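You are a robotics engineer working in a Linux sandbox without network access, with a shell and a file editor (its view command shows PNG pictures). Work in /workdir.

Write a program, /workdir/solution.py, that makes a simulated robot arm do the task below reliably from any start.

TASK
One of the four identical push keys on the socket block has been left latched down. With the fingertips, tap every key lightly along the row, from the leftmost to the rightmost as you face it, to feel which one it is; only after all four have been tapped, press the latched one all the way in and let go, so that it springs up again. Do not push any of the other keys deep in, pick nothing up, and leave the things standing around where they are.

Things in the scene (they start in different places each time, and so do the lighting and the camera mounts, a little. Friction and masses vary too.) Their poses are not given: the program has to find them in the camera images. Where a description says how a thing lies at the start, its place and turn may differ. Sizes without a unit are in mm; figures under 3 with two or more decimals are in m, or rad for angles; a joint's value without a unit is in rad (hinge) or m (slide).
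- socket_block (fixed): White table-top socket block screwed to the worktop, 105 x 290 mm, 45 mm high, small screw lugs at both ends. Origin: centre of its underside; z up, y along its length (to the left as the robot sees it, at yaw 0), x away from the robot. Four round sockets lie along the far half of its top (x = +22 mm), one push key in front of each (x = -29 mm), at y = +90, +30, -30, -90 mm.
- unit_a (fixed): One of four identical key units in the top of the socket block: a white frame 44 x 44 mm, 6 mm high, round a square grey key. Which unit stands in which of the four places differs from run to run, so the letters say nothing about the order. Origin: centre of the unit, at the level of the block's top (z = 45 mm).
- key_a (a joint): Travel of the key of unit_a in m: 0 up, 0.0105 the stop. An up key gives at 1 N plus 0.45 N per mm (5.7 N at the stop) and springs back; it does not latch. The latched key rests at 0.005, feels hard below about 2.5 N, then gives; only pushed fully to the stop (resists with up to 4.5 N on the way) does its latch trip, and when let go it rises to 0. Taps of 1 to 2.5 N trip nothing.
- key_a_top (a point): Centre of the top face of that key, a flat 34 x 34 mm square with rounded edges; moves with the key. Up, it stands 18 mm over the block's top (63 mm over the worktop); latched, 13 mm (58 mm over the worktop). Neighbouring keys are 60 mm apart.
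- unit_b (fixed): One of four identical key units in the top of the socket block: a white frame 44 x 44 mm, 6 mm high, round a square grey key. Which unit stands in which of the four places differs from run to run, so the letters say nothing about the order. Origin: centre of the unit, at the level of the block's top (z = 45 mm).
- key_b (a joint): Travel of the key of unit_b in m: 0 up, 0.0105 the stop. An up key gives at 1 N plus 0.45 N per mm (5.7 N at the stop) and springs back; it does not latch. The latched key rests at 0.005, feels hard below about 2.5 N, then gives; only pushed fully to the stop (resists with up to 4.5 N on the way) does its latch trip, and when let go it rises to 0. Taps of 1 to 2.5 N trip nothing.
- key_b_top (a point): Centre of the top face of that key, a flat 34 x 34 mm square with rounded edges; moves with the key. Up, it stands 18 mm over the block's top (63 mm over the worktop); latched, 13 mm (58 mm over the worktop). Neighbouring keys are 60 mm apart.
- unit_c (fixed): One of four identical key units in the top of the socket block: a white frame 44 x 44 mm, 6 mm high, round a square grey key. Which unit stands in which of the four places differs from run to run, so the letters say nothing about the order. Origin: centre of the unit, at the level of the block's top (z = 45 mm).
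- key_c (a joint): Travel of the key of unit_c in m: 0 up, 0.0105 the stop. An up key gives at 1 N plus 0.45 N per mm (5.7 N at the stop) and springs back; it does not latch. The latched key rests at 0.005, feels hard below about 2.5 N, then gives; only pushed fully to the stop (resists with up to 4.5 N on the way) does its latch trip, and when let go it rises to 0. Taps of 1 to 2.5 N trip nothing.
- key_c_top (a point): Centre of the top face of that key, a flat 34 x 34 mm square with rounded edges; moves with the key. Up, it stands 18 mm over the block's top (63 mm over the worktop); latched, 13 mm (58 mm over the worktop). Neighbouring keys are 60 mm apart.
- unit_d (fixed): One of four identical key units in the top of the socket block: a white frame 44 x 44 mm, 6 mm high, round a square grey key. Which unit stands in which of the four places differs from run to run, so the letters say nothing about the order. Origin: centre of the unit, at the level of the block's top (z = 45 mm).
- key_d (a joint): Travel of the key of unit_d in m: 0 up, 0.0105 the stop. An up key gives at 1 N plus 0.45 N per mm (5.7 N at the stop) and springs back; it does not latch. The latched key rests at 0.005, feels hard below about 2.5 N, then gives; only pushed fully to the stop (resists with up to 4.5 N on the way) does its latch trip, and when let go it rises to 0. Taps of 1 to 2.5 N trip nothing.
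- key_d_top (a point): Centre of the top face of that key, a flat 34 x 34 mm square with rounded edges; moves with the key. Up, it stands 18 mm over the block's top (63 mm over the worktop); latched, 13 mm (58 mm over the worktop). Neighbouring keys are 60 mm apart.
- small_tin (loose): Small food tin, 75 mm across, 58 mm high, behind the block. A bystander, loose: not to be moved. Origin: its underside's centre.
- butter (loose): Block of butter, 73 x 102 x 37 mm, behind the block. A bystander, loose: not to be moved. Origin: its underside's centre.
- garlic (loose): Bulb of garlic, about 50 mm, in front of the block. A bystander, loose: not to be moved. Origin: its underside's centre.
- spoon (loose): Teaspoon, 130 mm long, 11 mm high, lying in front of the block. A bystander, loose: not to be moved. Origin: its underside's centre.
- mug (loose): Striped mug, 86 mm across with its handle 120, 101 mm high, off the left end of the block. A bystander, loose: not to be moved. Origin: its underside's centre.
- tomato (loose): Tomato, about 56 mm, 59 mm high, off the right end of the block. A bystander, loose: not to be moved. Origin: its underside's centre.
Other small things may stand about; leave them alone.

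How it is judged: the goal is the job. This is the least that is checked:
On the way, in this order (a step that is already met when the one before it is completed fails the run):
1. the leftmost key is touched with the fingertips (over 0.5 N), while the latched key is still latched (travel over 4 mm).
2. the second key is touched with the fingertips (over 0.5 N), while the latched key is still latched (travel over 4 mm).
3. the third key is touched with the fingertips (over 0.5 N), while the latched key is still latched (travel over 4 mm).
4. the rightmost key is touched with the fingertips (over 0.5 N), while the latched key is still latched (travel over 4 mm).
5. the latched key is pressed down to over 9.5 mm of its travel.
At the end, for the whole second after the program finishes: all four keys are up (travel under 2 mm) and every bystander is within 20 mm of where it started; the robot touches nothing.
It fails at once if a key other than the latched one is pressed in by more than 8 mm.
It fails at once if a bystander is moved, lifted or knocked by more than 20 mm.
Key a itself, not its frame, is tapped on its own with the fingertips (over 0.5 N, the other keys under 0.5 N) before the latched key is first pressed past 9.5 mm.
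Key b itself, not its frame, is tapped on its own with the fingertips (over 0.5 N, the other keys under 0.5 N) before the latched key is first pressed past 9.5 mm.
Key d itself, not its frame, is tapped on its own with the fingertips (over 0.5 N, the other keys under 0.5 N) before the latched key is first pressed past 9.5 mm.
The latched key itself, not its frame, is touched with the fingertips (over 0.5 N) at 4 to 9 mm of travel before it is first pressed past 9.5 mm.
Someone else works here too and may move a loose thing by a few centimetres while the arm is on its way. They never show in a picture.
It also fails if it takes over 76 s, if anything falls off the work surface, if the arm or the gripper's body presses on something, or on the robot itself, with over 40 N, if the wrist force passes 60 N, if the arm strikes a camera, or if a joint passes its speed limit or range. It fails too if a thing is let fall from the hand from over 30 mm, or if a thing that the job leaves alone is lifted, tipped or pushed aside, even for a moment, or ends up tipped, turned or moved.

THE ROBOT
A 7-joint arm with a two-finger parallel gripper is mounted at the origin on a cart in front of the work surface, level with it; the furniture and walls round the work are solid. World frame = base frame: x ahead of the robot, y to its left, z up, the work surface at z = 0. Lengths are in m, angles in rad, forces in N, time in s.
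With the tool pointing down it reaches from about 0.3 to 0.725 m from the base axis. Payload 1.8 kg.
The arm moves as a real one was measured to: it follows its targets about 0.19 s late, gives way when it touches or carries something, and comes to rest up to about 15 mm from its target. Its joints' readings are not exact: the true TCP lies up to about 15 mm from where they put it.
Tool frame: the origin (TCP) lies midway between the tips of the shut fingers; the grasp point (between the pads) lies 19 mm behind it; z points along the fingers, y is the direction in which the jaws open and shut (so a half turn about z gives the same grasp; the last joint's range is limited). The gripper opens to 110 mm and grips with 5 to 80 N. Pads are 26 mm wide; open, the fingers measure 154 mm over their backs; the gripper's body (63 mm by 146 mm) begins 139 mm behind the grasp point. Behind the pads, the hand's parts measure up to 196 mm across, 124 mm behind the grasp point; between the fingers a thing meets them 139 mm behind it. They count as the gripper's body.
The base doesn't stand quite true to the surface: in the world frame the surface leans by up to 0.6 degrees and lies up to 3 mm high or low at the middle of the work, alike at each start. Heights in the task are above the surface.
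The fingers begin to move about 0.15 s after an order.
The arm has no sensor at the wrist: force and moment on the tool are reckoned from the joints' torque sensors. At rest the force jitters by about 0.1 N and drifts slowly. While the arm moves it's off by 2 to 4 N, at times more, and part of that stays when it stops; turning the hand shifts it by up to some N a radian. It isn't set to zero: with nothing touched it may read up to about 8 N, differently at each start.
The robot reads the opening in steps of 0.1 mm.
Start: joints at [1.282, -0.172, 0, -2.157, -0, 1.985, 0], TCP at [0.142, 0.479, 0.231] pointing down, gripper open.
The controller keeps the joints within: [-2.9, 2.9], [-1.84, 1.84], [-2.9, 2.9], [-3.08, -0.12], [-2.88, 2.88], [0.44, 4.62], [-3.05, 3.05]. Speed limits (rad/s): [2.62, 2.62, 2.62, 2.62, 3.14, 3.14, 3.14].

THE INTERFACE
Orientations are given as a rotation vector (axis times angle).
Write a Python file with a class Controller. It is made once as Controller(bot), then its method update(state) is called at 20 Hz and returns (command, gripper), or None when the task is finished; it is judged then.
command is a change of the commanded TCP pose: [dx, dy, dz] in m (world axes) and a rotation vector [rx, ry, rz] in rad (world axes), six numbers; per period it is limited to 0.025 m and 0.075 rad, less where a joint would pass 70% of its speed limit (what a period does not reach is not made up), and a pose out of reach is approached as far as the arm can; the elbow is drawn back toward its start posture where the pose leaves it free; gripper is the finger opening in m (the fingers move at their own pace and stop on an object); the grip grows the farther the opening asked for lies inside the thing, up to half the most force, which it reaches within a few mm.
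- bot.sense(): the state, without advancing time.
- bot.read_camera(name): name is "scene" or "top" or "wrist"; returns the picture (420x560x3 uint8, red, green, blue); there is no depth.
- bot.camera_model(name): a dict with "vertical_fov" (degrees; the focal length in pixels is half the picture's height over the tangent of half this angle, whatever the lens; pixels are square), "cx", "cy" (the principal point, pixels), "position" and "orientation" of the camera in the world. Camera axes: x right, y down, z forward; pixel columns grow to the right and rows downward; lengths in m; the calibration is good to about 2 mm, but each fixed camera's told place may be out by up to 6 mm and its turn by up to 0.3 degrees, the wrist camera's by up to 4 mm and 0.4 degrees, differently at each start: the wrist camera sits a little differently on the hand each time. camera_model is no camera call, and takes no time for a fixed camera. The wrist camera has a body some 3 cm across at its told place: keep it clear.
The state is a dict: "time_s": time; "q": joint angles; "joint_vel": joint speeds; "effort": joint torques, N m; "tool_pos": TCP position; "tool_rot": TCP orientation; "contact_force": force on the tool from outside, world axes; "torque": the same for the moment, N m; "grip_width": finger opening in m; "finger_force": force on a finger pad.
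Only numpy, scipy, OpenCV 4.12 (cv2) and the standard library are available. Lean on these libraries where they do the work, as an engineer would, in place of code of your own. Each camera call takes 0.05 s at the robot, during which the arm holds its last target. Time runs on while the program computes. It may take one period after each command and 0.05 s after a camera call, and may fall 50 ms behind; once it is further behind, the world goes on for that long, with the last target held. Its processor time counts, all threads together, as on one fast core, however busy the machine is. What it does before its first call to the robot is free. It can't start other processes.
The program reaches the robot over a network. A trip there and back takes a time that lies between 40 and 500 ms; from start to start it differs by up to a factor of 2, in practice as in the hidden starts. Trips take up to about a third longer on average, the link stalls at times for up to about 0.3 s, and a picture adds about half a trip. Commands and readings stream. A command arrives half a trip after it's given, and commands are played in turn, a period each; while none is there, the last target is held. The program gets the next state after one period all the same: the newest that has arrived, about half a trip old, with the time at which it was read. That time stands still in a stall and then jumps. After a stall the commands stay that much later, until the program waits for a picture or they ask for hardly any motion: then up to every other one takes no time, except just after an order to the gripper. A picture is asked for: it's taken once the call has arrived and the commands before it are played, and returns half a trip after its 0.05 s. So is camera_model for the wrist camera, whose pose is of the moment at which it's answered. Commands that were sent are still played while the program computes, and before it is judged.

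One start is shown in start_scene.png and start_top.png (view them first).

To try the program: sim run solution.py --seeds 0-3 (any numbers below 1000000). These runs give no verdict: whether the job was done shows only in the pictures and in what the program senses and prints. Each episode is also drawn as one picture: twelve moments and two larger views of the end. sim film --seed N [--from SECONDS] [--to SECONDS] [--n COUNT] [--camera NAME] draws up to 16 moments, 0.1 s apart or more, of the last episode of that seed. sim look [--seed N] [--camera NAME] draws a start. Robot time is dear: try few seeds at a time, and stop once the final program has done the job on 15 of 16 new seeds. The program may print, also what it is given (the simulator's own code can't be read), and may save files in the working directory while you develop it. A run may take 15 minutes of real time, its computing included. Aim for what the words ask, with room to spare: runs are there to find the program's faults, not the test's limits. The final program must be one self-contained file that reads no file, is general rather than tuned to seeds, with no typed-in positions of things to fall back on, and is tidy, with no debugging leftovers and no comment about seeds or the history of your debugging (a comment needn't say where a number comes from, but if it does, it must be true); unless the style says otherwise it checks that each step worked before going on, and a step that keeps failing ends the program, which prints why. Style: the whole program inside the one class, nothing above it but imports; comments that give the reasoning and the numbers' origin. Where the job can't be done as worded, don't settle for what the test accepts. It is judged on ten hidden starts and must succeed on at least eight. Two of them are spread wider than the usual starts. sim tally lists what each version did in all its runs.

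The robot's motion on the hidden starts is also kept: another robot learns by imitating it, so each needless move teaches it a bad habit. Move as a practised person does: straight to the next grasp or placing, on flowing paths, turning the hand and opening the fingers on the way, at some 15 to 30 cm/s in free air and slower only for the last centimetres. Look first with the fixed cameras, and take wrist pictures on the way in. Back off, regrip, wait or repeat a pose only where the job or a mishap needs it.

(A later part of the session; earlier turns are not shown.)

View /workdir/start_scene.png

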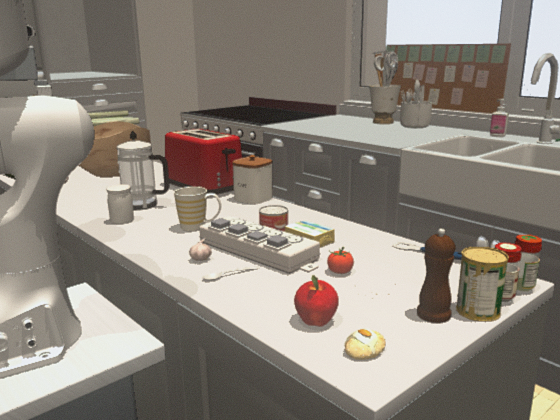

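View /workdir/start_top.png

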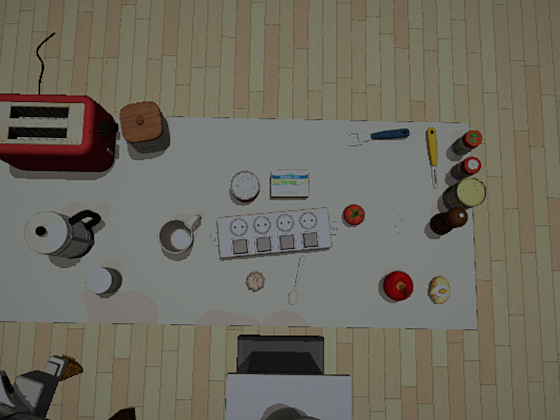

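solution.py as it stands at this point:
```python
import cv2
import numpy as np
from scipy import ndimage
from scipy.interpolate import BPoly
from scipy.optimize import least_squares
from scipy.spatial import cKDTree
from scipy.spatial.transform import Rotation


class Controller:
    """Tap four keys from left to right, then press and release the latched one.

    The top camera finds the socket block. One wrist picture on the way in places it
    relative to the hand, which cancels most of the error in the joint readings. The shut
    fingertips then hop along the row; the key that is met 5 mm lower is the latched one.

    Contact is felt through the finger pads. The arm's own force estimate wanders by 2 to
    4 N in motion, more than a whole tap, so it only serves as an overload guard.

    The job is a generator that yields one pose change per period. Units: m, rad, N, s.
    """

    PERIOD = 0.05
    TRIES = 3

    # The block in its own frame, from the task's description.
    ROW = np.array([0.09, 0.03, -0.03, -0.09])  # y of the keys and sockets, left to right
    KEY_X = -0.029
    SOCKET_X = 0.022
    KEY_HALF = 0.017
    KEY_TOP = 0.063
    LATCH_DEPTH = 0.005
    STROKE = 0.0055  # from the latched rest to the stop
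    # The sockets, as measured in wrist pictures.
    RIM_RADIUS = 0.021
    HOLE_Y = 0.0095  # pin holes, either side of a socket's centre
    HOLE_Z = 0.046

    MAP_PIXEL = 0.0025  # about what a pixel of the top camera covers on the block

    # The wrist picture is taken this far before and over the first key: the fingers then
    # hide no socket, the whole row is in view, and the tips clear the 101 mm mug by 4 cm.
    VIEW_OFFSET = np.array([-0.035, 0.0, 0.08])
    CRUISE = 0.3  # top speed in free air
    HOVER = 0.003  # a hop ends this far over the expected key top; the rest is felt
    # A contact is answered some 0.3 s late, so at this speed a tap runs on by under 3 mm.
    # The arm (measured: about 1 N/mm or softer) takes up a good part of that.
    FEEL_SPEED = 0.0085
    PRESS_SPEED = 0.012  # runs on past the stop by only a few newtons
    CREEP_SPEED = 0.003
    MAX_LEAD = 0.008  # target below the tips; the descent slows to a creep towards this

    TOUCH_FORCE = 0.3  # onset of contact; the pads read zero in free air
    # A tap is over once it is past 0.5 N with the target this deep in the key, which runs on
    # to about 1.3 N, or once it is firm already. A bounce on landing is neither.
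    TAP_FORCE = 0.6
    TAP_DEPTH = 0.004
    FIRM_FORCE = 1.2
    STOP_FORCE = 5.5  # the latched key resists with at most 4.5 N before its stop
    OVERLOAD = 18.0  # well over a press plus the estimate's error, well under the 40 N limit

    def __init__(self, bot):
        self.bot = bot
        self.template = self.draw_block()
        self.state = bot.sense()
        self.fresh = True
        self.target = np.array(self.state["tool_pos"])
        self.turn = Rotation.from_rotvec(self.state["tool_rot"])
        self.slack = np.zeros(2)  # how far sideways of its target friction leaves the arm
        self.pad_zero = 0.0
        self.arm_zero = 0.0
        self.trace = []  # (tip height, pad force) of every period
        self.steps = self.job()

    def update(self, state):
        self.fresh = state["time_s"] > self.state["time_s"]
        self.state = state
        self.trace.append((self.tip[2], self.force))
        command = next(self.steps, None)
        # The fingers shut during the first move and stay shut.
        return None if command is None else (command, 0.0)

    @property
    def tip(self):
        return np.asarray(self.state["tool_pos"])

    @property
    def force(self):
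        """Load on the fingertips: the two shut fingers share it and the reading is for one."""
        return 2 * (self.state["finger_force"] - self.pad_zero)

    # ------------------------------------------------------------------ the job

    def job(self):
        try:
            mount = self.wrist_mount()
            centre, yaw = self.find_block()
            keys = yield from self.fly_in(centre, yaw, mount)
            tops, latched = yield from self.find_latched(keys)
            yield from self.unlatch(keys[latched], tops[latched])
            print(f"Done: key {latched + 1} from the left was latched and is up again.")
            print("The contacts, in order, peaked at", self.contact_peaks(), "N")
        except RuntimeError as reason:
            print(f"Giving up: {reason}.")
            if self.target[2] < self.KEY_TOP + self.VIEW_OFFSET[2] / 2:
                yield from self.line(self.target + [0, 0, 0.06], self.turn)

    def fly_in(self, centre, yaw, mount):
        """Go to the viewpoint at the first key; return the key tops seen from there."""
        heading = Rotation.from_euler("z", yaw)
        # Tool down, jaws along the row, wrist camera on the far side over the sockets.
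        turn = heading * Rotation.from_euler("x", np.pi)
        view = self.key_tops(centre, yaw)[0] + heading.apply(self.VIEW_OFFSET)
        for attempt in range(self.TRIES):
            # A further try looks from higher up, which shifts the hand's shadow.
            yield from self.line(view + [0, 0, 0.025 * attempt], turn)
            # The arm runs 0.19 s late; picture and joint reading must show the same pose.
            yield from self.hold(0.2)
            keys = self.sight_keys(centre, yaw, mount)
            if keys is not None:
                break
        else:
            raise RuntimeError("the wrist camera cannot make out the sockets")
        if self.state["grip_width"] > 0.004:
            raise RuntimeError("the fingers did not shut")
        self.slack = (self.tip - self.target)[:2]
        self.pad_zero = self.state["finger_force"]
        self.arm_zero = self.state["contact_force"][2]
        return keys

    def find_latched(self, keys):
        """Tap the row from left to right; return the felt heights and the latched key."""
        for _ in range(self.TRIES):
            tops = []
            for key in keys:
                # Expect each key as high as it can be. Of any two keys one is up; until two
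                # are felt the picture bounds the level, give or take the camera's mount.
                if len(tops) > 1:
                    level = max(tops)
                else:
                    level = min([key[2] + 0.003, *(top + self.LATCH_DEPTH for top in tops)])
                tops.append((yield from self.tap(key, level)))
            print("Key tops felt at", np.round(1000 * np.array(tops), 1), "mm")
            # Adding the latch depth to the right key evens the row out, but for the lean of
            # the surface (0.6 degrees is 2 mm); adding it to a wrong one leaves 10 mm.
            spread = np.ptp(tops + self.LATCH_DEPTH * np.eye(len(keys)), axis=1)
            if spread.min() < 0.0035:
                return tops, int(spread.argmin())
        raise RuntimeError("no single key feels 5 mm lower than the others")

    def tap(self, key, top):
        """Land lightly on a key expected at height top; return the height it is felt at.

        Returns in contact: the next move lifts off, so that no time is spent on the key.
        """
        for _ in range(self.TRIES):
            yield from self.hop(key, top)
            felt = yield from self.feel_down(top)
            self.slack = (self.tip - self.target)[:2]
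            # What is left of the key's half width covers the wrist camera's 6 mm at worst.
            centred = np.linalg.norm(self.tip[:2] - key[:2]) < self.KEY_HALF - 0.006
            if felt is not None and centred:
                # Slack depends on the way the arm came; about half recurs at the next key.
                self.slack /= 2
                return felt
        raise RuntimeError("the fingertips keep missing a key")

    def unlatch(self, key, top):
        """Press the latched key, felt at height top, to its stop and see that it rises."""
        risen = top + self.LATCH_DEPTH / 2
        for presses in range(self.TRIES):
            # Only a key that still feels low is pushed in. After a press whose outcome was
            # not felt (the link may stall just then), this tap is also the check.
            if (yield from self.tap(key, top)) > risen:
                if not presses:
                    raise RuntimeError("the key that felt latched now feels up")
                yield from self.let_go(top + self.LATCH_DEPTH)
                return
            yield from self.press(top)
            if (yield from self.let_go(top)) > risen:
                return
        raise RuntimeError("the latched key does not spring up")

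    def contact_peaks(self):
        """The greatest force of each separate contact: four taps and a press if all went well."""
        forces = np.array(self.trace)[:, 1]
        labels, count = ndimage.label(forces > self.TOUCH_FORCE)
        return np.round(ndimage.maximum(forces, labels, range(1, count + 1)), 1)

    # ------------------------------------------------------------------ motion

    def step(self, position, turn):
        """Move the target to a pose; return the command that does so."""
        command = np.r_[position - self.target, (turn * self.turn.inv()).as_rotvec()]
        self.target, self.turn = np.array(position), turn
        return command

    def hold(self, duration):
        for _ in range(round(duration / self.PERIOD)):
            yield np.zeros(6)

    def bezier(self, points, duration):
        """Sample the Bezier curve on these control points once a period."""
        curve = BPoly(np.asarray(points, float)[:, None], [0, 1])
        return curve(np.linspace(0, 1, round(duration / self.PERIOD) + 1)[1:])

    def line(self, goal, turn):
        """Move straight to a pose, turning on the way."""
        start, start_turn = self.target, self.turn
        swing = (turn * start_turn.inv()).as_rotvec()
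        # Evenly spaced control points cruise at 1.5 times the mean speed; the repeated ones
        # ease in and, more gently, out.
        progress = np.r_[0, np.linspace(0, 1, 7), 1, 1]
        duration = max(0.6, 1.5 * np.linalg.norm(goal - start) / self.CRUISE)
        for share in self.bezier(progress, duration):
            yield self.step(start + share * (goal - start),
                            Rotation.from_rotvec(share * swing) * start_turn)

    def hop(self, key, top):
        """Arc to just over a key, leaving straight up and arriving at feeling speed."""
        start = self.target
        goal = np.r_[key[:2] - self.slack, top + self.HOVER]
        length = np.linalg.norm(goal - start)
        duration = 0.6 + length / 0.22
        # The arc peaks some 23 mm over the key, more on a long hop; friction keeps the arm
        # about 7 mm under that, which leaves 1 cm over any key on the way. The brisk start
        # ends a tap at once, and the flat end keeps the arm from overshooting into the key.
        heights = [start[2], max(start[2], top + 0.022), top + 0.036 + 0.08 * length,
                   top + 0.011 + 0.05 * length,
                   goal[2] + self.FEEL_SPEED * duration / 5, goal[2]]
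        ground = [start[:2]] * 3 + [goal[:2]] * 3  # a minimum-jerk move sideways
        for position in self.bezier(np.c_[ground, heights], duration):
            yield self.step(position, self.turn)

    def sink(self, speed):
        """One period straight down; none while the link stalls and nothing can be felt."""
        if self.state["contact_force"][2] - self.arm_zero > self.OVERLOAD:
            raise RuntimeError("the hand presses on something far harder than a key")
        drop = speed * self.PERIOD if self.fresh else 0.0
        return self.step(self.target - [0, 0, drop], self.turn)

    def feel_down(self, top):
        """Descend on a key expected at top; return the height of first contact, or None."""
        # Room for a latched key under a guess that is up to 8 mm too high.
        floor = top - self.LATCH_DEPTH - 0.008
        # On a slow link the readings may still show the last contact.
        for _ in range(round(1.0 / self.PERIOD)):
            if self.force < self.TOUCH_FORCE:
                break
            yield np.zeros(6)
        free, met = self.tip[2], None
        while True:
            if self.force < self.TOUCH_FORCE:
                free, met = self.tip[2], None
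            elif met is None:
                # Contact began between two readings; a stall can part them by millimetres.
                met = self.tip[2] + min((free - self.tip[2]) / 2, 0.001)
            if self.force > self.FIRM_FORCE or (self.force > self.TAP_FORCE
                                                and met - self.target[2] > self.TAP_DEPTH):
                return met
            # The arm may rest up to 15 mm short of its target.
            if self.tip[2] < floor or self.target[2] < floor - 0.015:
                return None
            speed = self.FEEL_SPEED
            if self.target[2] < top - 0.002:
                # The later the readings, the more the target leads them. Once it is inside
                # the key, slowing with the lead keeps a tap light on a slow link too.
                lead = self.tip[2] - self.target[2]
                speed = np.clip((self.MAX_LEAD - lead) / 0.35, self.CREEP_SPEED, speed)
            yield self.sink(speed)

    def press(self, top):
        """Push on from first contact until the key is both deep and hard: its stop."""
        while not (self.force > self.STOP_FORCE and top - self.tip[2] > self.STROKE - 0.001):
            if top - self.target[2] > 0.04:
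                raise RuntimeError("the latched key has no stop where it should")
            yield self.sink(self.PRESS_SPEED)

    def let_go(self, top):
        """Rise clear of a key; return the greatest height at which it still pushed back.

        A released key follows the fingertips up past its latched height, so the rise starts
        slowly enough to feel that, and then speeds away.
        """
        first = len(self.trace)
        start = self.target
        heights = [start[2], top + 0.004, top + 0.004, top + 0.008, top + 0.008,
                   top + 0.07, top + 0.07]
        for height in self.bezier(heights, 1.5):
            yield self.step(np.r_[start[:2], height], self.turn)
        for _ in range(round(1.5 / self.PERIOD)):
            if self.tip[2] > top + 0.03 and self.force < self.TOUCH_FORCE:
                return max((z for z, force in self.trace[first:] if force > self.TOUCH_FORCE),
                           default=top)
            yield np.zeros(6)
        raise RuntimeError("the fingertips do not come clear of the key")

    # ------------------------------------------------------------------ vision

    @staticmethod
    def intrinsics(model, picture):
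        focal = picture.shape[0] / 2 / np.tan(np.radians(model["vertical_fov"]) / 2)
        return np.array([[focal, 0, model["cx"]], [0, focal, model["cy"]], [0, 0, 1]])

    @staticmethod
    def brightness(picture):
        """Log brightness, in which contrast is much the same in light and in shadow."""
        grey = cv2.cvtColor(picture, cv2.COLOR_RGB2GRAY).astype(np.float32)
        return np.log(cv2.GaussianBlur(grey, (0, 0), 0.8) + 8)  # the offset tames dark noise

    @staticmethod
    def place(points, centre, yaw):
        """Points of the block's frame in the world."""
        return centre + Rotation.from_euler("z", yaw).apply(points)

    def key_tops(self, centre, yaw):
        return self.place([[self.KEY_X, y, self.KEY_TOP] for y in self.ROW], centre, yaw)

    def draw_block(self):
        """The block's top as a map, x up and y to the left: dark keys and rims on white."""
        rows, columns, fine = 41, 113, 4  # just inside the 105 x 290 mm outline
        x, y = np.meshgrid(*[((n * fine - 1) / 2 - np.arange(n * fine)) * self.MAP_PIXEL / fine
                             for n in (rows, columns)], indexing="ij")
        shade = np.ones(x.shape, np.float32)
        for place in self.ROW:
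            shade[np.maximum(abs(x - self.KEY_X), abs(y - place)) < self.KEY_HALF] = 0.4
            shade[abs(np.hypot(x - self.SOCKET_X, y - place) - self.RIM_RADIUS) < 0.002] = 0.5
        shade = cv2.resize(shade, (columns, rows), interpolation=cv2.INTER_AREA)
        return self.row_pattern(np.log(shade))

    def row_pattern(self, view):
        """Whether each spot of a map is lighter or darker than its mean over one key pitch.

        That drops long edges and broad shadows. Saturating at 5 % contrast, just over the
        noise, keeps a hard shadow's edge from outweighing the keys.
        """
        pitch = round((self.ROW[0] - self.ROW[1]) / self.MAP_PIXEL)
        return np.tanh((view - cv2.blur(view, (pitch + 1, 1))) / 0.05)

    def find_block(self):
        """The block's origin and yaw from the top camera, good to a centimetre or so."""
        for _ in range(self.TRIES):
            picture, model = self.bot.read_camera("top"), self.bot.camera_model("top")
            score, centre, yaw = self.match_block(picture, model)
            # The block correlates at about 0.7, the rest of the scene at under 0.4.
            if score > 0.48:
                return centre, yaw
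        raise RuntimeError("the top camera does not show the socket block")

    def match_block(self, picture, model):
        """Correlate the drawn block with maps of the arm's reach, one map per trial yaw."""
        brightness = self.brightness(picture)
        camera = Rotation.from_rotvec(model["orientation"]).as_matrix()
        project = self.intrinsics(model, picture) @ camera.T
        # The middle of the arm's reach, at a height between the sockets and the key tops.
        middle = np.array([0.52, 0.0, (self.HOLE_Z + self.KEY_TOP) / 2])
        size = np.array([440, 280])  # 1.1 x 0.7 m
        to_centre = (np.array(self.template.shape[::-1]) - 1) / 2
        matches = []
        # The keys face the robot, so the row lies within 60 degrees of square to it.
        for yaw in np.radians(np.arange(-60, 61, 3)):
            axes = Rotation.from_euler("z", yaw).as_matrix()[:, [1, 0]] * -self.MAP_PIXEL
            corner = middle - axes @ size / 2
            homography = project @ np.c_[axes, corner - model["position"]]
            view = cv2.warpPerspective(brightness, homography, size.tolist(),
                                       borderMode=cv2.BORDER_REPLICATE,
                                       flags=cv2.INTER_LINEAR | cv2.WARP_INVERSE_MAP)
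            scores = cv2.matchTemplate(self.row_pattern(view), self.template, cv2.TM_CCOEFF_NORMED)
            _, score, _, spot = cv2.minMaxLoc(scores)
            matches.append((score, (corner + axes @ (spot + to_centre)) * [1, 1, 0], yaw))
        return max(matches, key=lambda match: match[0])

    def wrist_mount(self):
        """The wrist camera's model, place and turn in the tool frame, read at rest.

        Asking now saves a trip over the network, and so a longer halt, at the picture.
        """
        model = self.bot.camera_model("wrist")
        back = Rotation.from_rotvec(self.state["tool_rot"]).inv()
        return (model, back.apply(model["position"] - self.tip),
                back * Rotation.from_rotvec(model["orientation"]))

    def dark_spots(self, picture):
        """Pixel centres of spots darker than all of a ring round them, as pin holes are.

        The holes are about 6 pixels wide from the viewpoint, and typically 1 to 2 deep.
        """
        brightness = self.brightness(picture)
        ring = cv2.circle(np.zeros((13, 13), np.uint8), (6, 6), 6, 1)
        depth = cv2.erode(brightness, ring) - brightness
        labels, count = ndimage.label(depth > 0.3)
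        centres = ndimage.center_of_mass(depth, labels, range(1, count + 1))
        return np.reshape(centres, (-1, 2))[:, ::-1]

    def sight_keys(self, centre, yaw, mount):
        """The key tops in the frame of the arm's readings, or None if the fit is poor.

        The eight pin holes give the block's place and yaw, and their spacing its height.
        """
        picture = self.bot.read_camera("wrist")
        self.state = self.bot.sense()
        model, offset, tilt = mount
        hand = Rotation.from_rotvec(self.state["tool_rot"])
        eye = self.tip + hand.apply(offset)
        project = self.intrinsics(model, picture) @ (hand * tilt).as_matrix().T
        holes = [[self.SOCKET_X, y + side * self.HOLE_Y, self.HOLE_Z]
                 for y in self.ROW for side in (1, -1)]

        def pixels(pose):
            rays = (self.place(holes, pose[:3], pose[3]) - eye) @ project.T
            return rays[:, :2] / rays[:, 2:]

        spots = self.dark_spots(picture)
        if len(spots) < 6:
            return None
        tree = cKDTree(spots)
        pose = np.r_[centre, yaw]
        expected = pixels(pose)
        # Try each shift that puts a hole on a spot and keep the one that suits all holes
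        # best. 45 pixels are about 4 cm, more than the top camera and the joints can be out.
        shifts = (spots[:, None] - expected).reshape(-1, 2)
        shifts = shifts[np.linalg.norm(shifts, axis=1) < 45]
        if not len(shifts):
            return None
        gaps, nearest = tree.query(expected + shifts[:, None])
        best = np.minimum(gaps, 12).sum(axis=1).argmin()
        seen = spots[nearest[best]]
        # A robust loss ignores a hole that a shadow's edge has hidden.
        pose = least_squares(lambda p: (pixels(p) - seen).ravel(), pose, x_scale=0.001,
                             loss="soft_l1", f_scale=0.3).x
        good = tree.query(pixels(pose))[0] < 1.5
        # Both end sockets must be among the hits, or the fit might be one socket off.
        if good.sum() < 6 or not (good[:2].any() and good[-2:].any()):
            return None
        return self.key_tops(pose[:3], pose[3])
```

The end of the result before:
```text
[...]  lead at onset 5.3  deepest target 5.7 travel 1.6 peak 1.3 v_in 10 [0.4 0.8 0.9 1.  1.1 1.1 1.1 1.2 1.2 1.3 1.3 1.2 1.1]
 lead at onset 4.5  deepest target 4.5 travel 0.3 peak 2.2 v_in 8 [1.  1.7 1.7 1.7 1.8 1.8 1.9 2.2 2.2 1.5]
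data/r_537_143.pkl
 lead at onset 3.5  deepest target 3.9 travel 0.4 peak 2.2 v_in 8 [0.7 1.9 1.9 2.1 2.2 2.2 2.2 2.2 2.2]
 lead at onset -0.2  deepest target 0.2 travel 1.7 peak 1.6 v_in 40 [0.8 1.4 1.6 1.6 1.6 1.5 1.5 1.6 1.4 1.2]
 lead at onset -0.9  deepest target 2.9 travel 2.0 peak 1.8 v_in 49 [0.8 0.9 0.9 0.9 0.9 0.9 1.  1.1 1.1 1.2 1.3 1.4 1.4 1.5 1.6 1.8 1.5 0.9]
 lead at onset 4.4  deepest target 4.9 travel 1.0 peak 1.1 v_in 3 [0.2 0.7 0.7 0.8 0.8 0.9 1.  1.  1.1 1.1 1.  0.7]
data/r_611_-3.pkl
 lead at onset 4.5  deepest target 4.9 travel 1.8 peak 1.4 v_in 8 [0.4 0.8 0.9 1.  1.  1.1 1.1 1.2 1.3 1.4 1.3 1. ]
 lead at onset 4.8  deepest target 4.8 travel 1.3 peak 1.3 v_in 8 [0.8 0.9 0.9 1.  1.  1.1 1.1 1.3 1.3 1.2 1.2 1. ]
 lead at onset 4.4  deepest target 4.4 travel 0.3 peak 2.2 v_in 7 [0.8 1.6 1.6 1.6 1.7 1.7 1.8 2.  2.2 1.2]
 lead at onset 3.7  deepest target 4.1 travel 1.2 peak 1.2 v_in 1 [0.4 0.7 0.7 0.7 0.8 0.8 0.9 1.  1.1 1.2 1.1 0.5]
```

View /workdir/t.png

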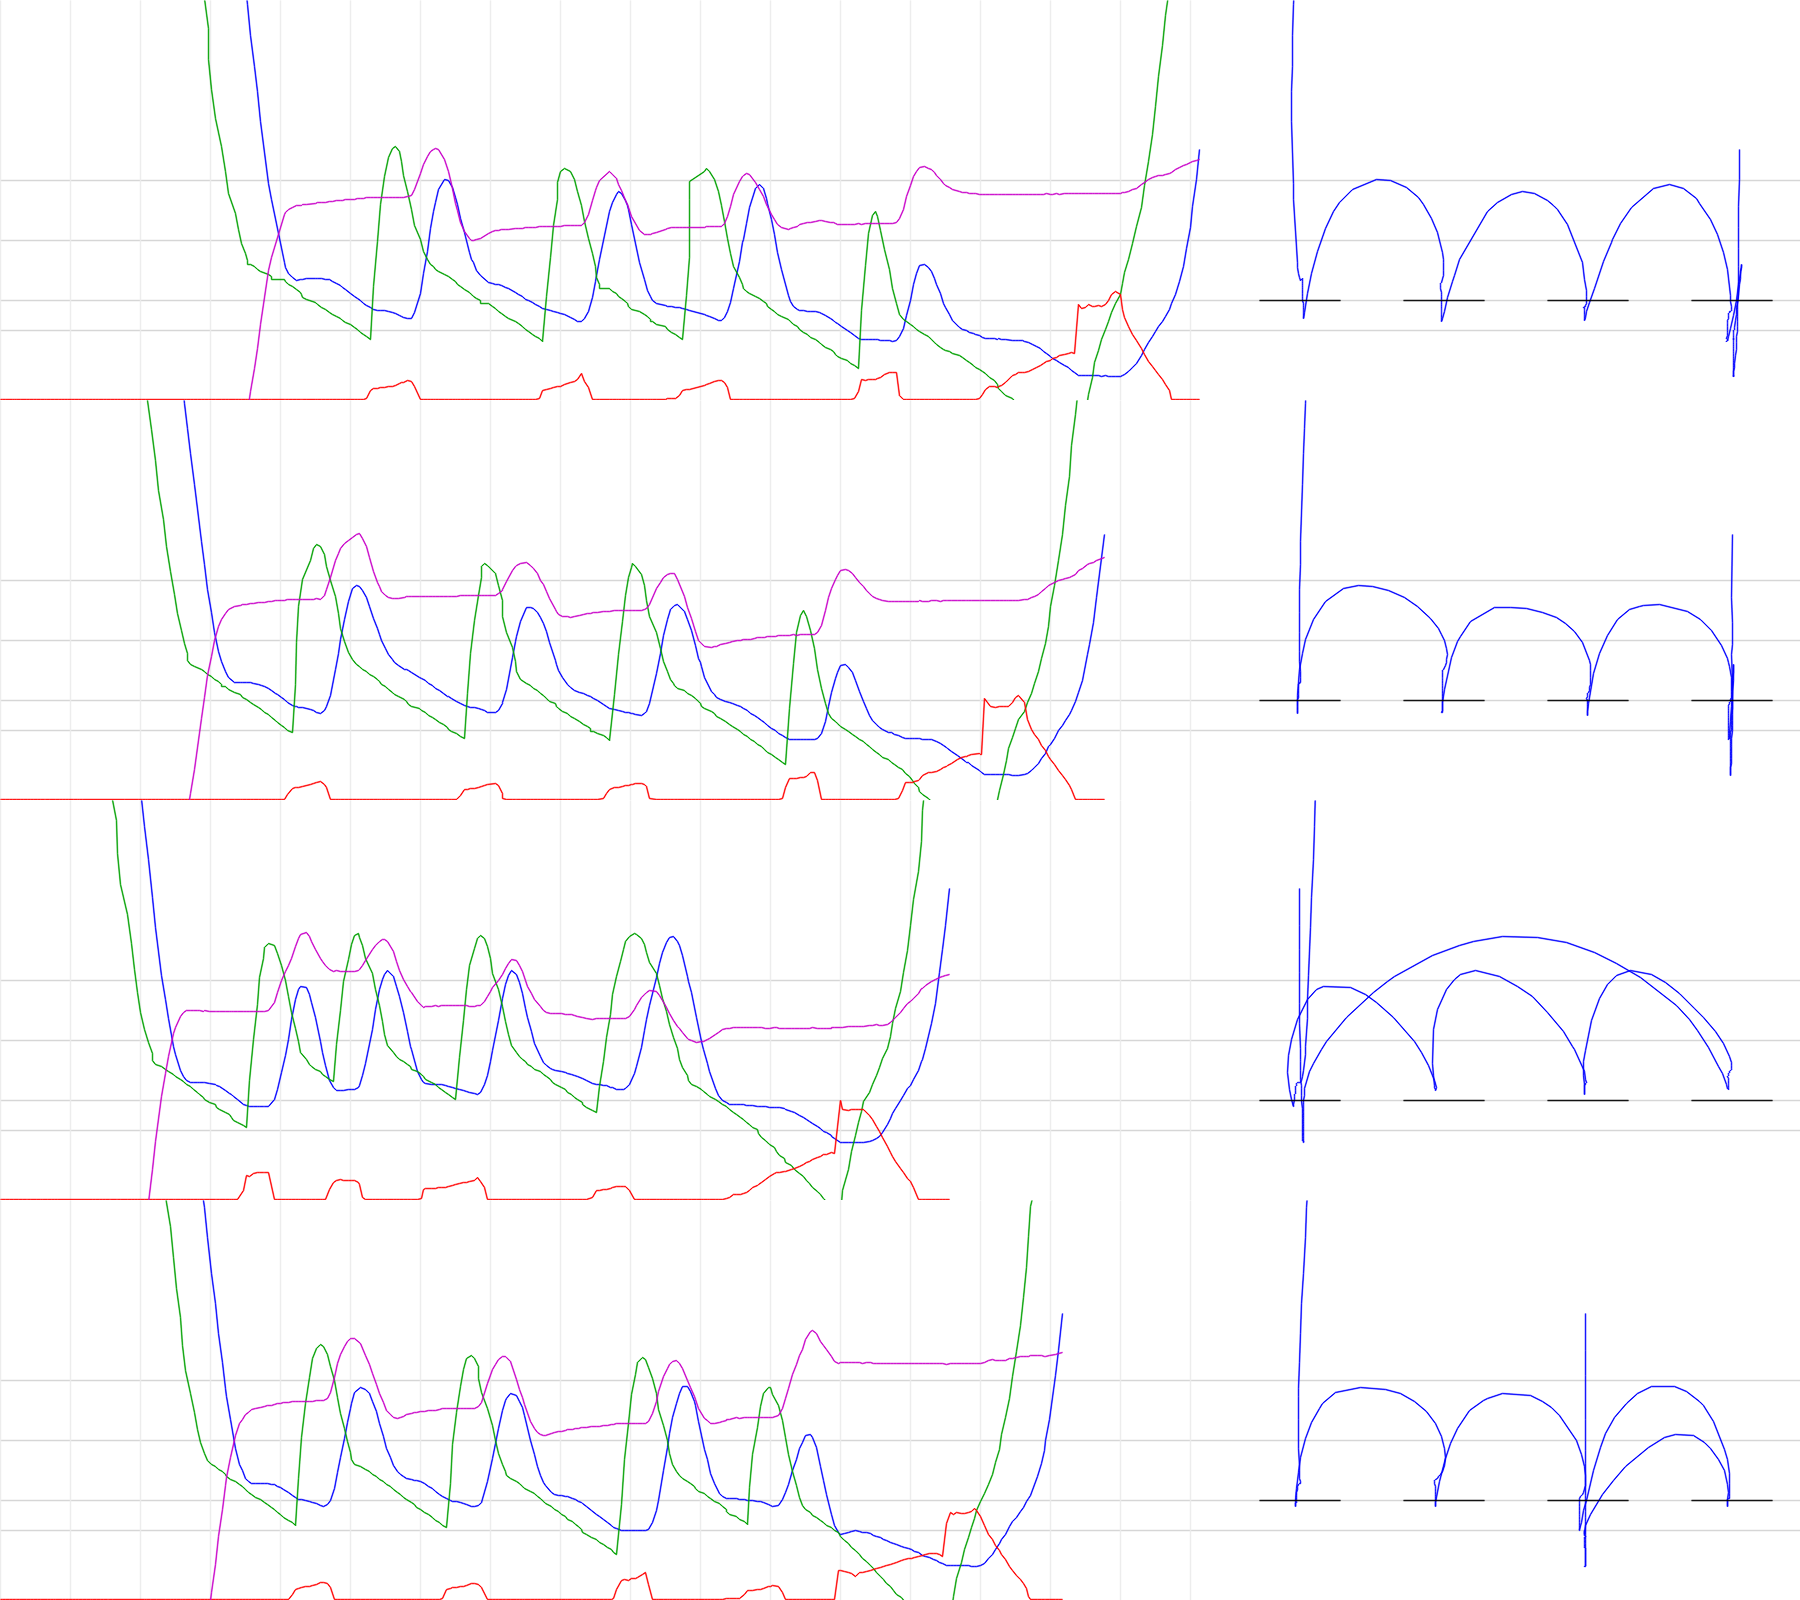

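```bash
cd /workdir; sed -i 's/HOVER = 0.003 /HOVER = 0.004 /' solution.py; awk 'length>100' solution.py; sed -n 1,290p solution.py
```

```text
import cv2
import numpy as np
from scipy import ndimage
from scipy.interpolate import BPoly
from scipy.optimize import least_squares
from scipy.spatial import cKDTree
from scipy.spatial.transform import Rotation


class Controller:
    """Tap four keys from left to right, then press and release the latched one.

    The top camera finds the socket block. One wrist picture on the way in places it
    relative to the hand, which cancels most of the error in the joint readings. The shut
    fingertips then hop along the row; the key that is met 5 mm lower is the latched one.

    Contact is felt through the finger pads. The arm's own force estimate wanders by 2 to
    4 N in motion, more than a whole tap, so it only serves as an overload guard.

    The job is a generator that yields one pose change per period. Units: m, rad, N, s.
    """

    PERIOD = 0.05
    TRIES = 3

    # The block in its own frame, from the task's description.
    ROW = np.array([0.09, 0.03, -0.03, -0.09])  # y of the keys and sockets, left to right
    KEY_X = -0.029
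    SOCKET_X = 0.022
    KEY_HALF = 0.017
    KEY_TOP = 0.063
    LATCH_DEPTH = 0.005
    STROKE = 0.0055  # from the latched rest to the stop
    # The sockets, as measured in wrist pictures.
    RIM_RADIUS = 0.021
    HOLE_Y = 0.0095  # pin holes, either side of a socket's centre
    HOLE_Z = 0.046

    MAP_PIXEL = 0.0025  # about what a pixel of the top camera covers on the block

    # The wrist picture is taken this far before and over the first key: the fingers then
    # hide no socket, the whole row is in view, and the tips clear the 101 mm mug by 4 cm.
    VIEW_OFFSET = np.array([-0.035, 0.0, 0.08])
    CRUISE = 0.3  # top speed in free air
    HOVER = 0.004  # a hop ends this far over the expected key top; the rest is felt
    # A contact is answered some 0.3 s late, so at this speed a tap runs on by under 3 mm.
    # The arm (measured: about 1 N/mm or softer) takes up a good part of that.
    FEEL_SPEED = 0.0085
    PRESS_SPEED = 0.012  # runs on past the stop by only a few newtons
    CREEP_SPEED = 0.003
    MAX_LEAD = 0.008  # target below the tips; the descent slows to a creep towards this

    TOUCH_FORCE = 0.3  # onset of contact; the pads read zero in free air
    # A tap is over once it is past 0.5 N with the target this deep in the key, which runs on
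    # to about 1.3 N, or once it is firm already. A bounce on landing is neither.
    TAP_FORCE = 0.6
    TAP_DEPTH = 0.004
    FIRM_FORCE = 1.2
    STOP_FORCE = 5.5  # the latched key resists with at most 4.5 N before its stop
    OVERLOAD = 18.0  # well over a press plus the estimate's error, well under the 40 N limit

    def __init__(self, bot):
        self.bot = bot
        self.template = self.draw_block()
        self.state = bot.sense()
        self.fresh = True
        self.target = np.array(self.state["tool_pos"])
        self.turn = Rotation.from_rotvec(self.state["tool_rot"])
        self.slack = np.zeros(2)  # how far sideways of its target friction leaves the arm
        self.pad_zero = 0.0
        self.arm_zero = 0.0
        self.trace = []  # (tip height, pad force) of every period
        self.steps = self.job()

    def update(self, state):
        self.fresh = state["time_s"] > self.state["time_s"]
        self.state = state
        self.trace.append((self.tip[2], self.force))
        command = next(self.steps, None)
        # The fingers shut during the first move and stay shut.
        return None if command is None else (command, 0.0)

    @property
    def tip(self):
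        return np.asarray(self.state["tool_pos"])

    @property
    def force(self):
        """Load on the fingertips: the two shut fingers share it and the reading is for one."""
        return 2 * (self.state["finger_force"] - self.pad_zero)

    # ------------------------------------------------------------------ the job

    def job(self):
        try:
            mount = self.wrist_mount()
            centre, yaw = self.find_block()
            keys = yield from self.fly_in(centre, yaw, mount)
            tops, latched = yield from self.find_latched(keys)
            yield from self.unlatch(keys[latched], tops[latched])
            print(f"Done: key {latched + 1} from the left was latched and is up again.")
            print("The contacts, in order, peaked at", self.contact_peaks(), "N")
        except RuntimeError as reason:
            print(f"Giving up: {reason}.")
            if self.target[2] < self.KEY_TOP + self.VIEW_OFFSET[2] / 2:
                yield from self.line(self.target + [0, 0, 0.06], self.turn)

    def fly_in(self, centre, yaw, mount):
        """Go to the viewpoint at the first key; return the key tops seen from there."""
        heading = Rotation.from_euler("z", yaw)
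        # Tool down, jaws along the row, wrist camera on the far side over the sockets.
        turn = heading * Rotation.from_euler("x", np.pi)
        view = self.key_tops(centre, yaw)[0] + heading.apply(self.VIEW_OFFSET)
        for attempt in range(self.TRIES):
            # A further try looks from higher up, which shifts the hand's shadow.
            yield from self.line(view + [0, 0, 0.025 * attempt], turn)
            # The arm runs 0.19 s late; picture and joint reading must show the same pose.
            yield from self.hold(0.2)
            keys = self.sight_keys(centre, yaw, mount)
            if keys is not None:
                break
        else:
            raise RuntimeError("the wrist camera cannot make out the sockets")
        if self.state["grip_width"] > 0.004:
            raise RuntimeError("the fingers did not shut")
        self.slack = (self.tip - self.target)[:2]
        self.pad_zero = self.state["finger_force"]
        self.arm_zero = self.state["contact_force"][2]
        return keys

    def find_latched(self, keys):
        """Tap the row from left to right; return the felt heights and the latched key."""
        for _ in range(self.TRIES):
            tops = []
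            for key in keys:
                # Expect each key as high as it can be. Of any two keys one is up; until two
                # are felt the picture bounds the level, give or take the camera's mount.
                if len(tops) > 1:
                    level = max(tops)
                else:
                    level = min([key[2] + 0.003, *(top + self.LATCH_DEPTH for top in tops)])
                tops.append((yield from self.tap(key, level)))
            print("Key tops felt at", np.round(1000 * np.array(tops), 1), "mm")
            # Adding the latch depth to the right key evens the row out, but for the lean of
            # the surface (0.6 degrees is 2 mm); adding it to a wrong one leaves 10 mm.
            spread = np.ptp(tops + self.LATCH_DEPTH * np.eye(len(keys)), axis=1)
            if spread.min() < 0.0035:
                return tops, int(spread.argmin())
        raise RuntimeError("no single key feels 5 mm lower than the others")

    def tap(self, key, top):
        """Land lightly on a key expected at height top; return the height it is felt at.

        Returns in contact: the next move lifts off, so that no time is spent on the key.
        """
        for _ in range(self.TRIES):
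            yield from self.hop(key, top)
            felt = yield from self.feel_down(top)
            self.slack = (self.tip - self.target)[:2]
            # What is left of the key's half width covers the wrist camera's 6 mm at worst.
            centred = np.linalg.norm(self.tip[:2] - key[:2]) < self.KEY_HALF - 0.006
            if felt is not None and centred:
                # Slack depends on the way the arm came; about half recurs at the next key.
                self.slack /= 2
                return felt
        raise RuntimeError("the fingertips keep missing a key")

    def unlatch(self, key, top):
        """Press the latched key, felt at height top, to its stop and see that it rises."""
        risen = top + self.LATCH_DEPTH / 2
        for presses in range(self.TRIES):
            # Only a key that still feels low is pushed in. After a press whose outcome was
            # not felt (the link may stall just then), this tap is also the check.
            if (yield from self.tap(key, top)) > risen:
                if not presses:
                    raise RuntimeError("the key that felt latched now feels up")
                yield from self.let_go(top + self.LATCH_DEPTH)
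                return
            yield from self.press(top)
            if (yield from self.let_go(top)) > risen:
                return
        raise RuntimeError("the latched key does not spring up")

    def contact_peaks(self):
        """The greatest force of each separate contact: four taps and a press if all went well."""
        forces = np.array(self.trace)[:, 1]
        labels, count = ndimage.label(forces > self.TOUCH_FORCE)
        return np.round(ndimage.maximum(forces, labels, range(1, count + 1)), 1)

    # ------------------------------------------------------------------ motion

    def step(self, position, turn):
        """Move the target to a pose; return the command that does so."""
        command = np.r_[position - self.target, (turn * self.turn.inv()).as_rotvec()]
        self.target, self.turn = np.array(position), turn
        return command

    def hold(self, duration):
        for _ in range(round(duration / self.PERIOD)):
            yield np.zeros(6)

    def bezier(self, points, duration):
        """Sample the Bezier curve on these control points once a period."""
        curve = BPoly(np.asarray(points, float)[:, None], [0, 1])
        return curve(np.linspace(0, 1, round(duration / self.PERIOD) + 1)[1:])

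    def line(self, goal, turn):
        """Move straight to a pose, turning on the way."""
        start, start_turn = self.target, self.turn
        swing = (turn * start_turn.inv()).as_rotvec()
        # Evenly spaced control points cruise at 1.5 times the mean speed; the repeated ones
        # ease in and, more gently, out.
        progress = np.r_[0, np.linspace(0, 1, 7), 1, 1]
        duration = max(0.6, 1.5 * np.linalg.norm(goal - start) / self.CRUISE)
        for share in self.bezier(progress, duration):
            yield self.step(start + share * (goal - start),
                            Rotation.from_rotvec(share * swing) * start_turn)

    def hop(self, key, top):
        """Arc to just over a key, leaving straight up and arriving at feeling speed."""
        start = self.target
        goal = np.r_[key[:2] - self.slack, top + self.HOVER]
        length = np.linalg.norm(goal - start)
        duration = 0.6 + length / 0.22
        # The arc peaks some 23 mm over the key, more on a long hop; friction keeps the arm
        # about 7 mm under that, which leaves 1 cm over any key on the way. The brisk start
        # ends a tap at once, and the flat end keeps the arm from overshooting into the key.
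        heights = [start[2], max(start[2], top + 0.022), top + 0.036 + 0.08 * length,
                   top + 0.011 + 0.05 * length,
                   goal[2] + self.FEEL_SPEED * duration / 5, goal[2]]
        ground = [start[:2]] * 3 + [goal[:2]] * 3  # a minimum-jerk move sideways
        for position in self.bezier(np.c_[ground, heights], duration):
            yield self.step(position, self.turn)

    def sink(self, speed):
        """One period straight down; none while the link stalls and nothing can be felt."""
        if self.state["contact_force"][2] - self.arm_zero > self.OVERLOAD:
            raise RuntimeError("the hand presses on something far harder than a key")
        drop = speed * self.PERIOD if self.fresh else 0.0
        return self.step(self.target - [0, 0, drop], self.turn)

    def feel_down(self, top):
        """Descend on a key expected at top; return the height of first contact, or None."""
        # Room for a latched key under a guess that is up to 8 mm too high.
        floor = top - self.LATCH_DEPTH - 0.008
        # On a slow link the readings may still show the last contact.
        for _ in range(round(1.0 / self.PERIOD)):
            if self.force < self.TOUCH_FORCE:
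                break
            yield np.zeros(6)
        free, met = self.tip[2], None
        while True:
            if self.force < self.TOUCH_FORCE:
                free, met = self.tip[2], None
            elif met is None:
                # Contact began between two readings; a stall can part them by millimetres.
                met = self.tip[2] + min((free - self.tip[2]) / 2, 0.001)
            if self.force > self.FIRM_FORCE or (self.force > self.TAP_FORCE
                                                and met - self.target[2] > self.TAP_DEPTH):
                return met
            # The arm may rest up to 15 mm short of its target.
            if self.tip[2] < floor or self.target[2] < floor - 0.015:
                return None
            speed = self.FEEL_SPEED
            if self.target[2] < top - 0.002:
                # The later the readings, the more the target leads them. Once it is inside
                # the key, slowing with the lead keeps a tap light on a slow link too.
                lead = self.tip[2] - self.target[2]
                speed = np.clip((self.MAX_LEAD - lead) / 0.35, self.CREEP_SPEED, speed)
            yield self.sink(speed)

    def press(self, top):
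        """Push on from first contact until the key is both deep and hard: its stop."""
        while not (self.force > self.STOP_FORCE and top - self.tip[2] > self.STROKE - 0.001):
            if top - self.target[2] > 0.04:
                raise RuntimeError("the latched key has no stop where it should")
            yield self.sink(self.PRESS_SPEED)

    def let_go(self, top):
        """Rise clear of a key; return the greatest height at which it still pushed back.

        A released key follows the fingertips up past its latched height, so the rise starts
        slowly enough to feel that, and then speeds away.
        """
        first = len(self.trace)
        start = self.target
        heights = [start[2], top + 0.004, top + 0.004, top + 0.008, top + 0.008,
                   top + 0.07, top + 0.07]
        for height in self.bezier(heights, 1.5):
            yield self.step(np.r_[start[:2], height], self.turn)
```

```bash
cd /workdir; sim run solution.py --seeds 500-503 | grep -v '^  printed'; sim run solution.py --seeds 504-507 | grep -v '^  printed'
```

```text
seed 500: ran (19.18 s, 0.13 s of it while the program computed)
  peaks (forces smoothed over 0.04 s; joint_speed as a share of its limit): {'wrist_N': 8.23, 'joint_speed': 0.18}
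    Key tops felt at [69.6 69.1 64.  68.5] mm
    Done: key 3 from the left was latched and is up again.
    The contacts, in order, peaked at [1.2 1.2 2.2 1.2 7.8] N
seed 501: ran (21.57 s, 0.1 s of it while the program computed)
  peaks (forces smoothed over 0.04 s; joint_speed as a share of its limit): {'wrist_N': 10.1, 'joint_speed': 0.2}
    Key tops felt at [68.8 68.9 63.5 68. ] mm
    Done: key 3 from the left was latched and is up again.
    The contacts, in order, peaked at [1.5 1.2 2.2 3.1 9.6] N
seed 502: ran (20.53 s, 0.15 s of it while the program computed)
  peaks (forces smoothed over 0.04 s; joint_speed as a share of its limit): {'wrist_N': 8.43, 'joint_speed': 0.16}
    Key tops felt at [70.6 65.5 69.8 69.5] mm
    Done: key 2 from the left was latched and is up again.
    The contacts, in order, peaked at [1.2 2.3 1.2 1.4 7.9] N
seed 503: ran (20.33 s, 0.14 s of it while the program computed)
  peaks (forces smoothed over 0.04 s; joint_speed as a share of its limit): {'wrist_N': 8.31, 'joint_speed': 0.18}
    Key tops felt at [69.5 69.2 64.  68.7] mm
    Done: key 3 from the left was latched and is up again.
    The contacts, in order, peaked at [1.3 1.2 2.2 1.4 8. ] N
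seed 500 drawn, picture: /workdir/pics/film_40_500.png
seed 501 drawn, picture: /workdir/pics/film_40_501.png
seed 502 drawn, picture: /workdir/pics/film_40_502.png
seed 503 drawn, picture: /workdir/pics/film_40_503.png
4 run
seed 504: ran (20.57 s, 0.12 s of it while the program computed)
  peaks (forces smoothed over 0.04 s; joint_speed as a share of its limit): {'wrist_N': 9.85, 'joint_speed': 0.17}
    Key tops felt at [69.7 64.6 69.1 68.7] mm
    Done: key 2 from the left was latched and is up again.
    The contacts, in order, peaked at [1.5 2.2 1.4 1.6 9.6] N
seed 505: ran (20.06 s, 0.12 s of it while the program computed)
  peaks (forces smoothed over 0.04 s; joint_speed as a share of its limit): {'wrist_N': 8.33, 'joint_speed': 0.14}
    Key tops felt at [71.4 66.4 71.1 70.9] mm
    Done: key 2 from the left was latched and is up again.
    The contacts, in order, peaked at [1.2 2.  1.1 1.5 8.2] N
seed 506: ran (21.02 s, 0.15 s of it while the program computed)
  peaks (forces smoothed over 0.04 s; joint_speed as a share of its limit): {'wrist_N': 9.45, 'joint_speed': 0.19}
    Key tops felt at [64.6 69.  68.6 68.3] mm
    Done: key 1 from the left was latched and is up again.
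    The contacts, in order, peaked at [2.1 1.3 1.3 1.5 9.1] N
seed 507: ran (20.41 s, 0.12 s of it while the program computed)
  peaks (forces smoothed over 0.04 s; joint_speed as a share of its limit): {'wrist_N': 8.69, 'joint_speed': 0.17}
    Key tops felt at [69.9 69.5 64.4 68.7] mm
    Done: key 3 from the left was latched and is up again.
    The contacts, in order, peaked at [1.3 1.4 2.2 1.2 8.4] N
seed 504 drawn, picture: /workdir/pics/film_44_504.png
seed 505 drawn, picture: /workdir/pics/film_44_505.png
seed 506 drawn, picture: /workdir/pics/film_44_506.png
seed 507 drawn, picture: /workdir/pics/film_44_507.png
4 run
```

```bash
cd /workdir; sim run solution.py --seeds 508-511 | grep -v '^  printed'; sim run solution.py --seeds 512-515 | grep -v '^  printed'; sim tally solution.py
```

View /workdir/pics/film_40_501.png

```text
seed 508: ran (19.28 s, 0.14 s of it while the program computed)
  peaks (forces smoothed over 0.04 s; joint_speed as a share of its limit): {'wrist_N': 8.38, 'joint_speed': 0.18}
    Key tops felt at [69.8 69.2 68.9 63.6] mm
    Done: key 4 from the left was latched and is up again.
    The contacts, in order, peaked at [1.3 1.1 1.2 2.2 8.3] N
seed 509: ran (20.23 s, 0.12 s of it while the program computed)
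  peaks (forces smoothed over 0.04 s; joint_speed as a share of its limit): {'wrist_N': 9.78, 'joint_speed': 0.18}
    Key tops felt at [69.6 64.2 68.8 68.6] mm
    Done: key 2 from the left was latched and is up again.
    The contacts, in order, peaked at [1.4 2.2 1.2 1.5 9.4] N
seed 510: ran (21.35 s, 0.13 s of it while the program computed)
  peaks (forces smoothed over 0.04 s; joint_speed as a share of its limit): {'wrist_N': 8.6, 'joint_speed': 0.16}
    Key tops felt at [71.2 70.6 65.3 69.7] mm
    Done: key 3 from the left was latched and is up again.
    The contacts, in order, peaked at [1.2 1.2 2.2 1.3 8.4] N
seed 511: ran (20.38 s, 0.09 s of it while the program computed)
  peaks (forces smoothed over 0.04 s; joint_speed as a share of its limit): {'wrist_N': 8.97, 'joint_speed': 0.16}
    Key tops felt at [70.2 70.  69.4 64.7] mm
    Done: key 4 from the left was latched and is up again.
    The contacts, in order, peaked at [1.1 1.2 1.3 2.1 8.7] N
seed 508 drawn, picture: /workdir/pics/film_48_508.png
seed 509 drawn, picture: /workdir/pics/film_48_509.png
seed 510 drawn, picture: /workdir/pics/film_48_510.png
seed 511 drawn, picture: /workdir/pics/film_48_511.png
4 run
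seed 512: ran (19.0 s, 0.12 s of it while the program computed)
  peaks (forces smoothed over 0.04 s; joint_speed as a share of its limit): {'wrist_N': 8.49, 'joint_speed': 0.14}
    Key tops felt at [71.5 71.  70.3 64.8] mm
    Done: key 4 from the left was latched and is up again.
    The contacts, in order, peaked at [1.2 2.8 2.8 2.2 8.5] N
seed 513: ran (19.92 s, 0.12 s of it while the program computed)
  peaks (forces smoothed over 0.04 s; joint_speed as a share of its limit): {'wrist_N': 8.18, 'joint_speed': 0.15}
    Key tops felt at [71.1 70.8 65.1 69.7] mm
    Done: key 3 from the left was latched and is up again.
    The contacts, in order, peaked at [1.3 1.3 2.2 1.2 7.8] N
seed 514: ran (21.2 s, 0.12 s of it while the program computed)
  peaks (forces smoothed over 0.04 s; joint_speed as a share of its limit): {'wrist_N': 9.99, 'joint_speed': 0.18}
    Key tops felt at [69.6 69.2 69.  63.6] mm
    Done: key 4 from the left was latched and is up again.
    The contacts, in order, peaked at [1.4 1.4 1.3 2.3 9.6] N
seed 515: ran (21.56 s, 0.12 s of it while the program computed)
  peaks (forces smoothed over 0.04 s; joint_speed as a share of its limit): {'wrist_N': 9.7, 'joint_speed': 0.19}
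    Key tops felt at [69.1 68.8 63.9 68.3] mm
    Done: key 3 from the left was latched and is up again.
    The contacts, in order, peaked at [3.1 1.6 2.6 3.1 9.5] N
seed 512 drawn, picture: /workdir/pics/film_52_512.png
seed 513 drawn, picture: /workdir/pics/film_52_513.png
seed 514 drawn, picture: /workdir/pics/film_52_514.png
seed 515 drawn, picture: /workdir/pics/film_52_515.png
4 run
version 1, probe0.py: 4 runs, on seeds 0-3; peak wrist force 0 N, highest fall 0 mm, largest shift of a thing to be left alone 0 mm
version 2, probe1.py: 2 runs, on seeds 0-1; peak wrist force 7 N, highest fall 0 mm, largest shift of a thing to be left alone 0 mm
version 3, dbg.py: 3 runs, on seeds 0-2; peak wrist force 8 N, highest fall 0 mm, largest shift of a thing to be left alone 0 mm
version 4, dbg.py: 4 runs, on seeds 106,111,120,132; peak wrist force 9 N, highest fall 0 mm, largest shift of a thing to be left alone 0 mm
version 5, dbg.py: 4 runs, on seeds 111,120,200-201; peak wrist force 9 N, highest fall 0 mm, largest shift of a thing to be left alone 0 mm
version 6, solution.py: 4 runs, on seeds 300-303; peak wrist force 8 N, highest fall 0 mm, largest shift of a thing to be left alone 0 mm
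version 7, dbg.py: 1 runs, on seeds 301; peak wrist force 8 N, highest fall 0 mm, largest shift of a thing to be left alone 0 mm
version 8, solution.py: 8 runs, on seeds 400-407; peak wrist force 10 N, highest fall 0 mm, largest shift of a thing to be left alone 0 mm
version 9, dbg.py: 2 runs, on seeds 402,405; peak wrist force 9 N, highest fall 0 mm, largest shift of a thing to be left alone 0 mm
version 10, dbg.py: 4 runs, on seeds 301,402-403,405; peak wrist force 9 N, highest fall 0 mm, largest shift of a thing to be left alone 0 mm
version 11, solution.py as it stands: 16 runs, on seeds 500-515; peak wrist force 10 N, highest fall 0 mm, largest shift of a thing to be left alone 0 mm
```

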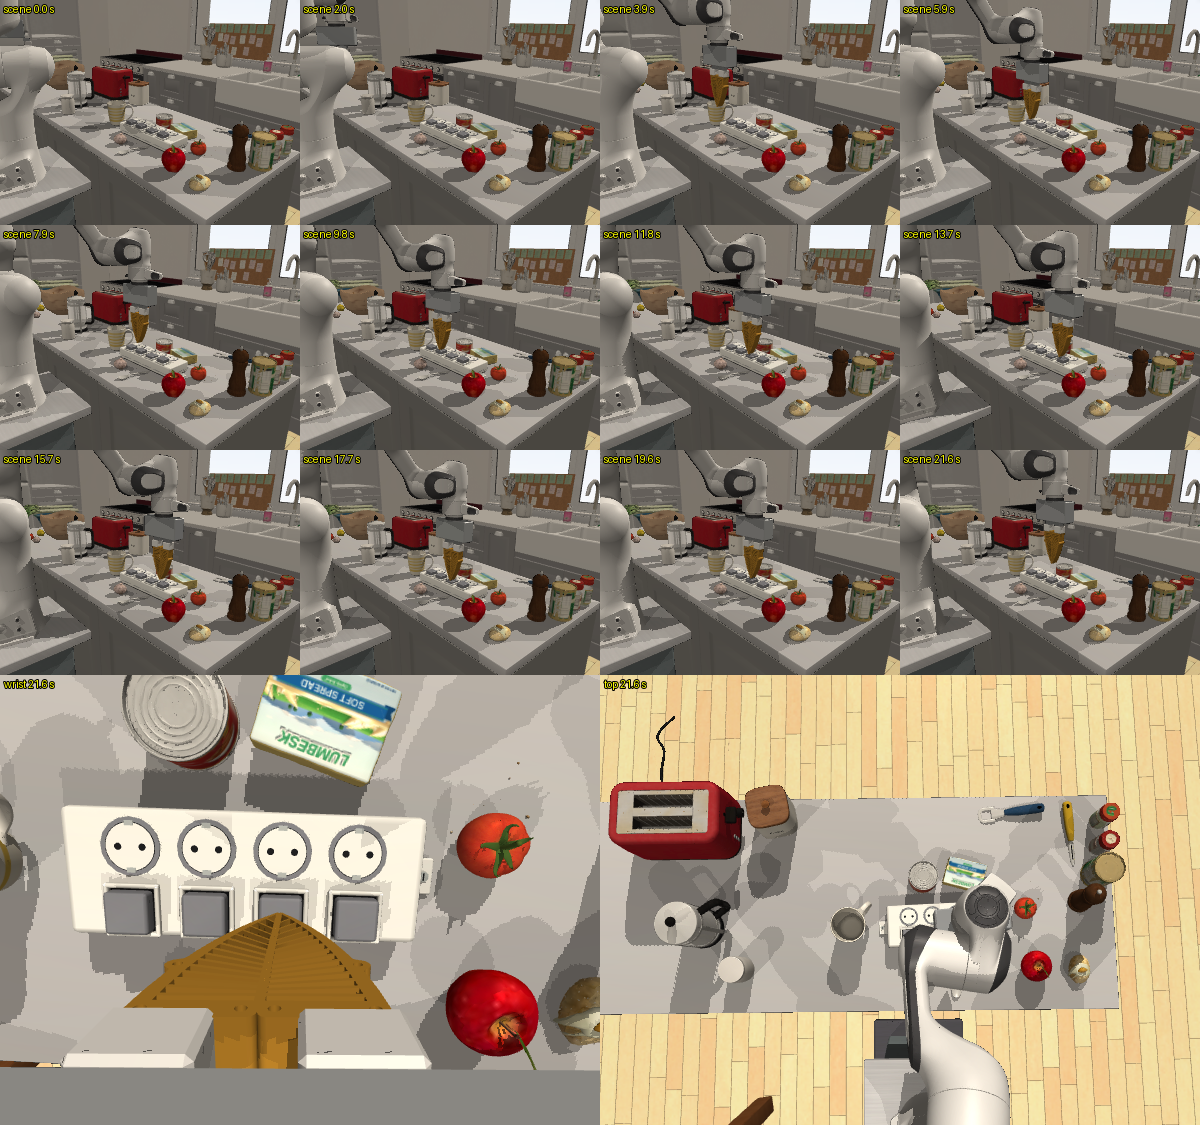

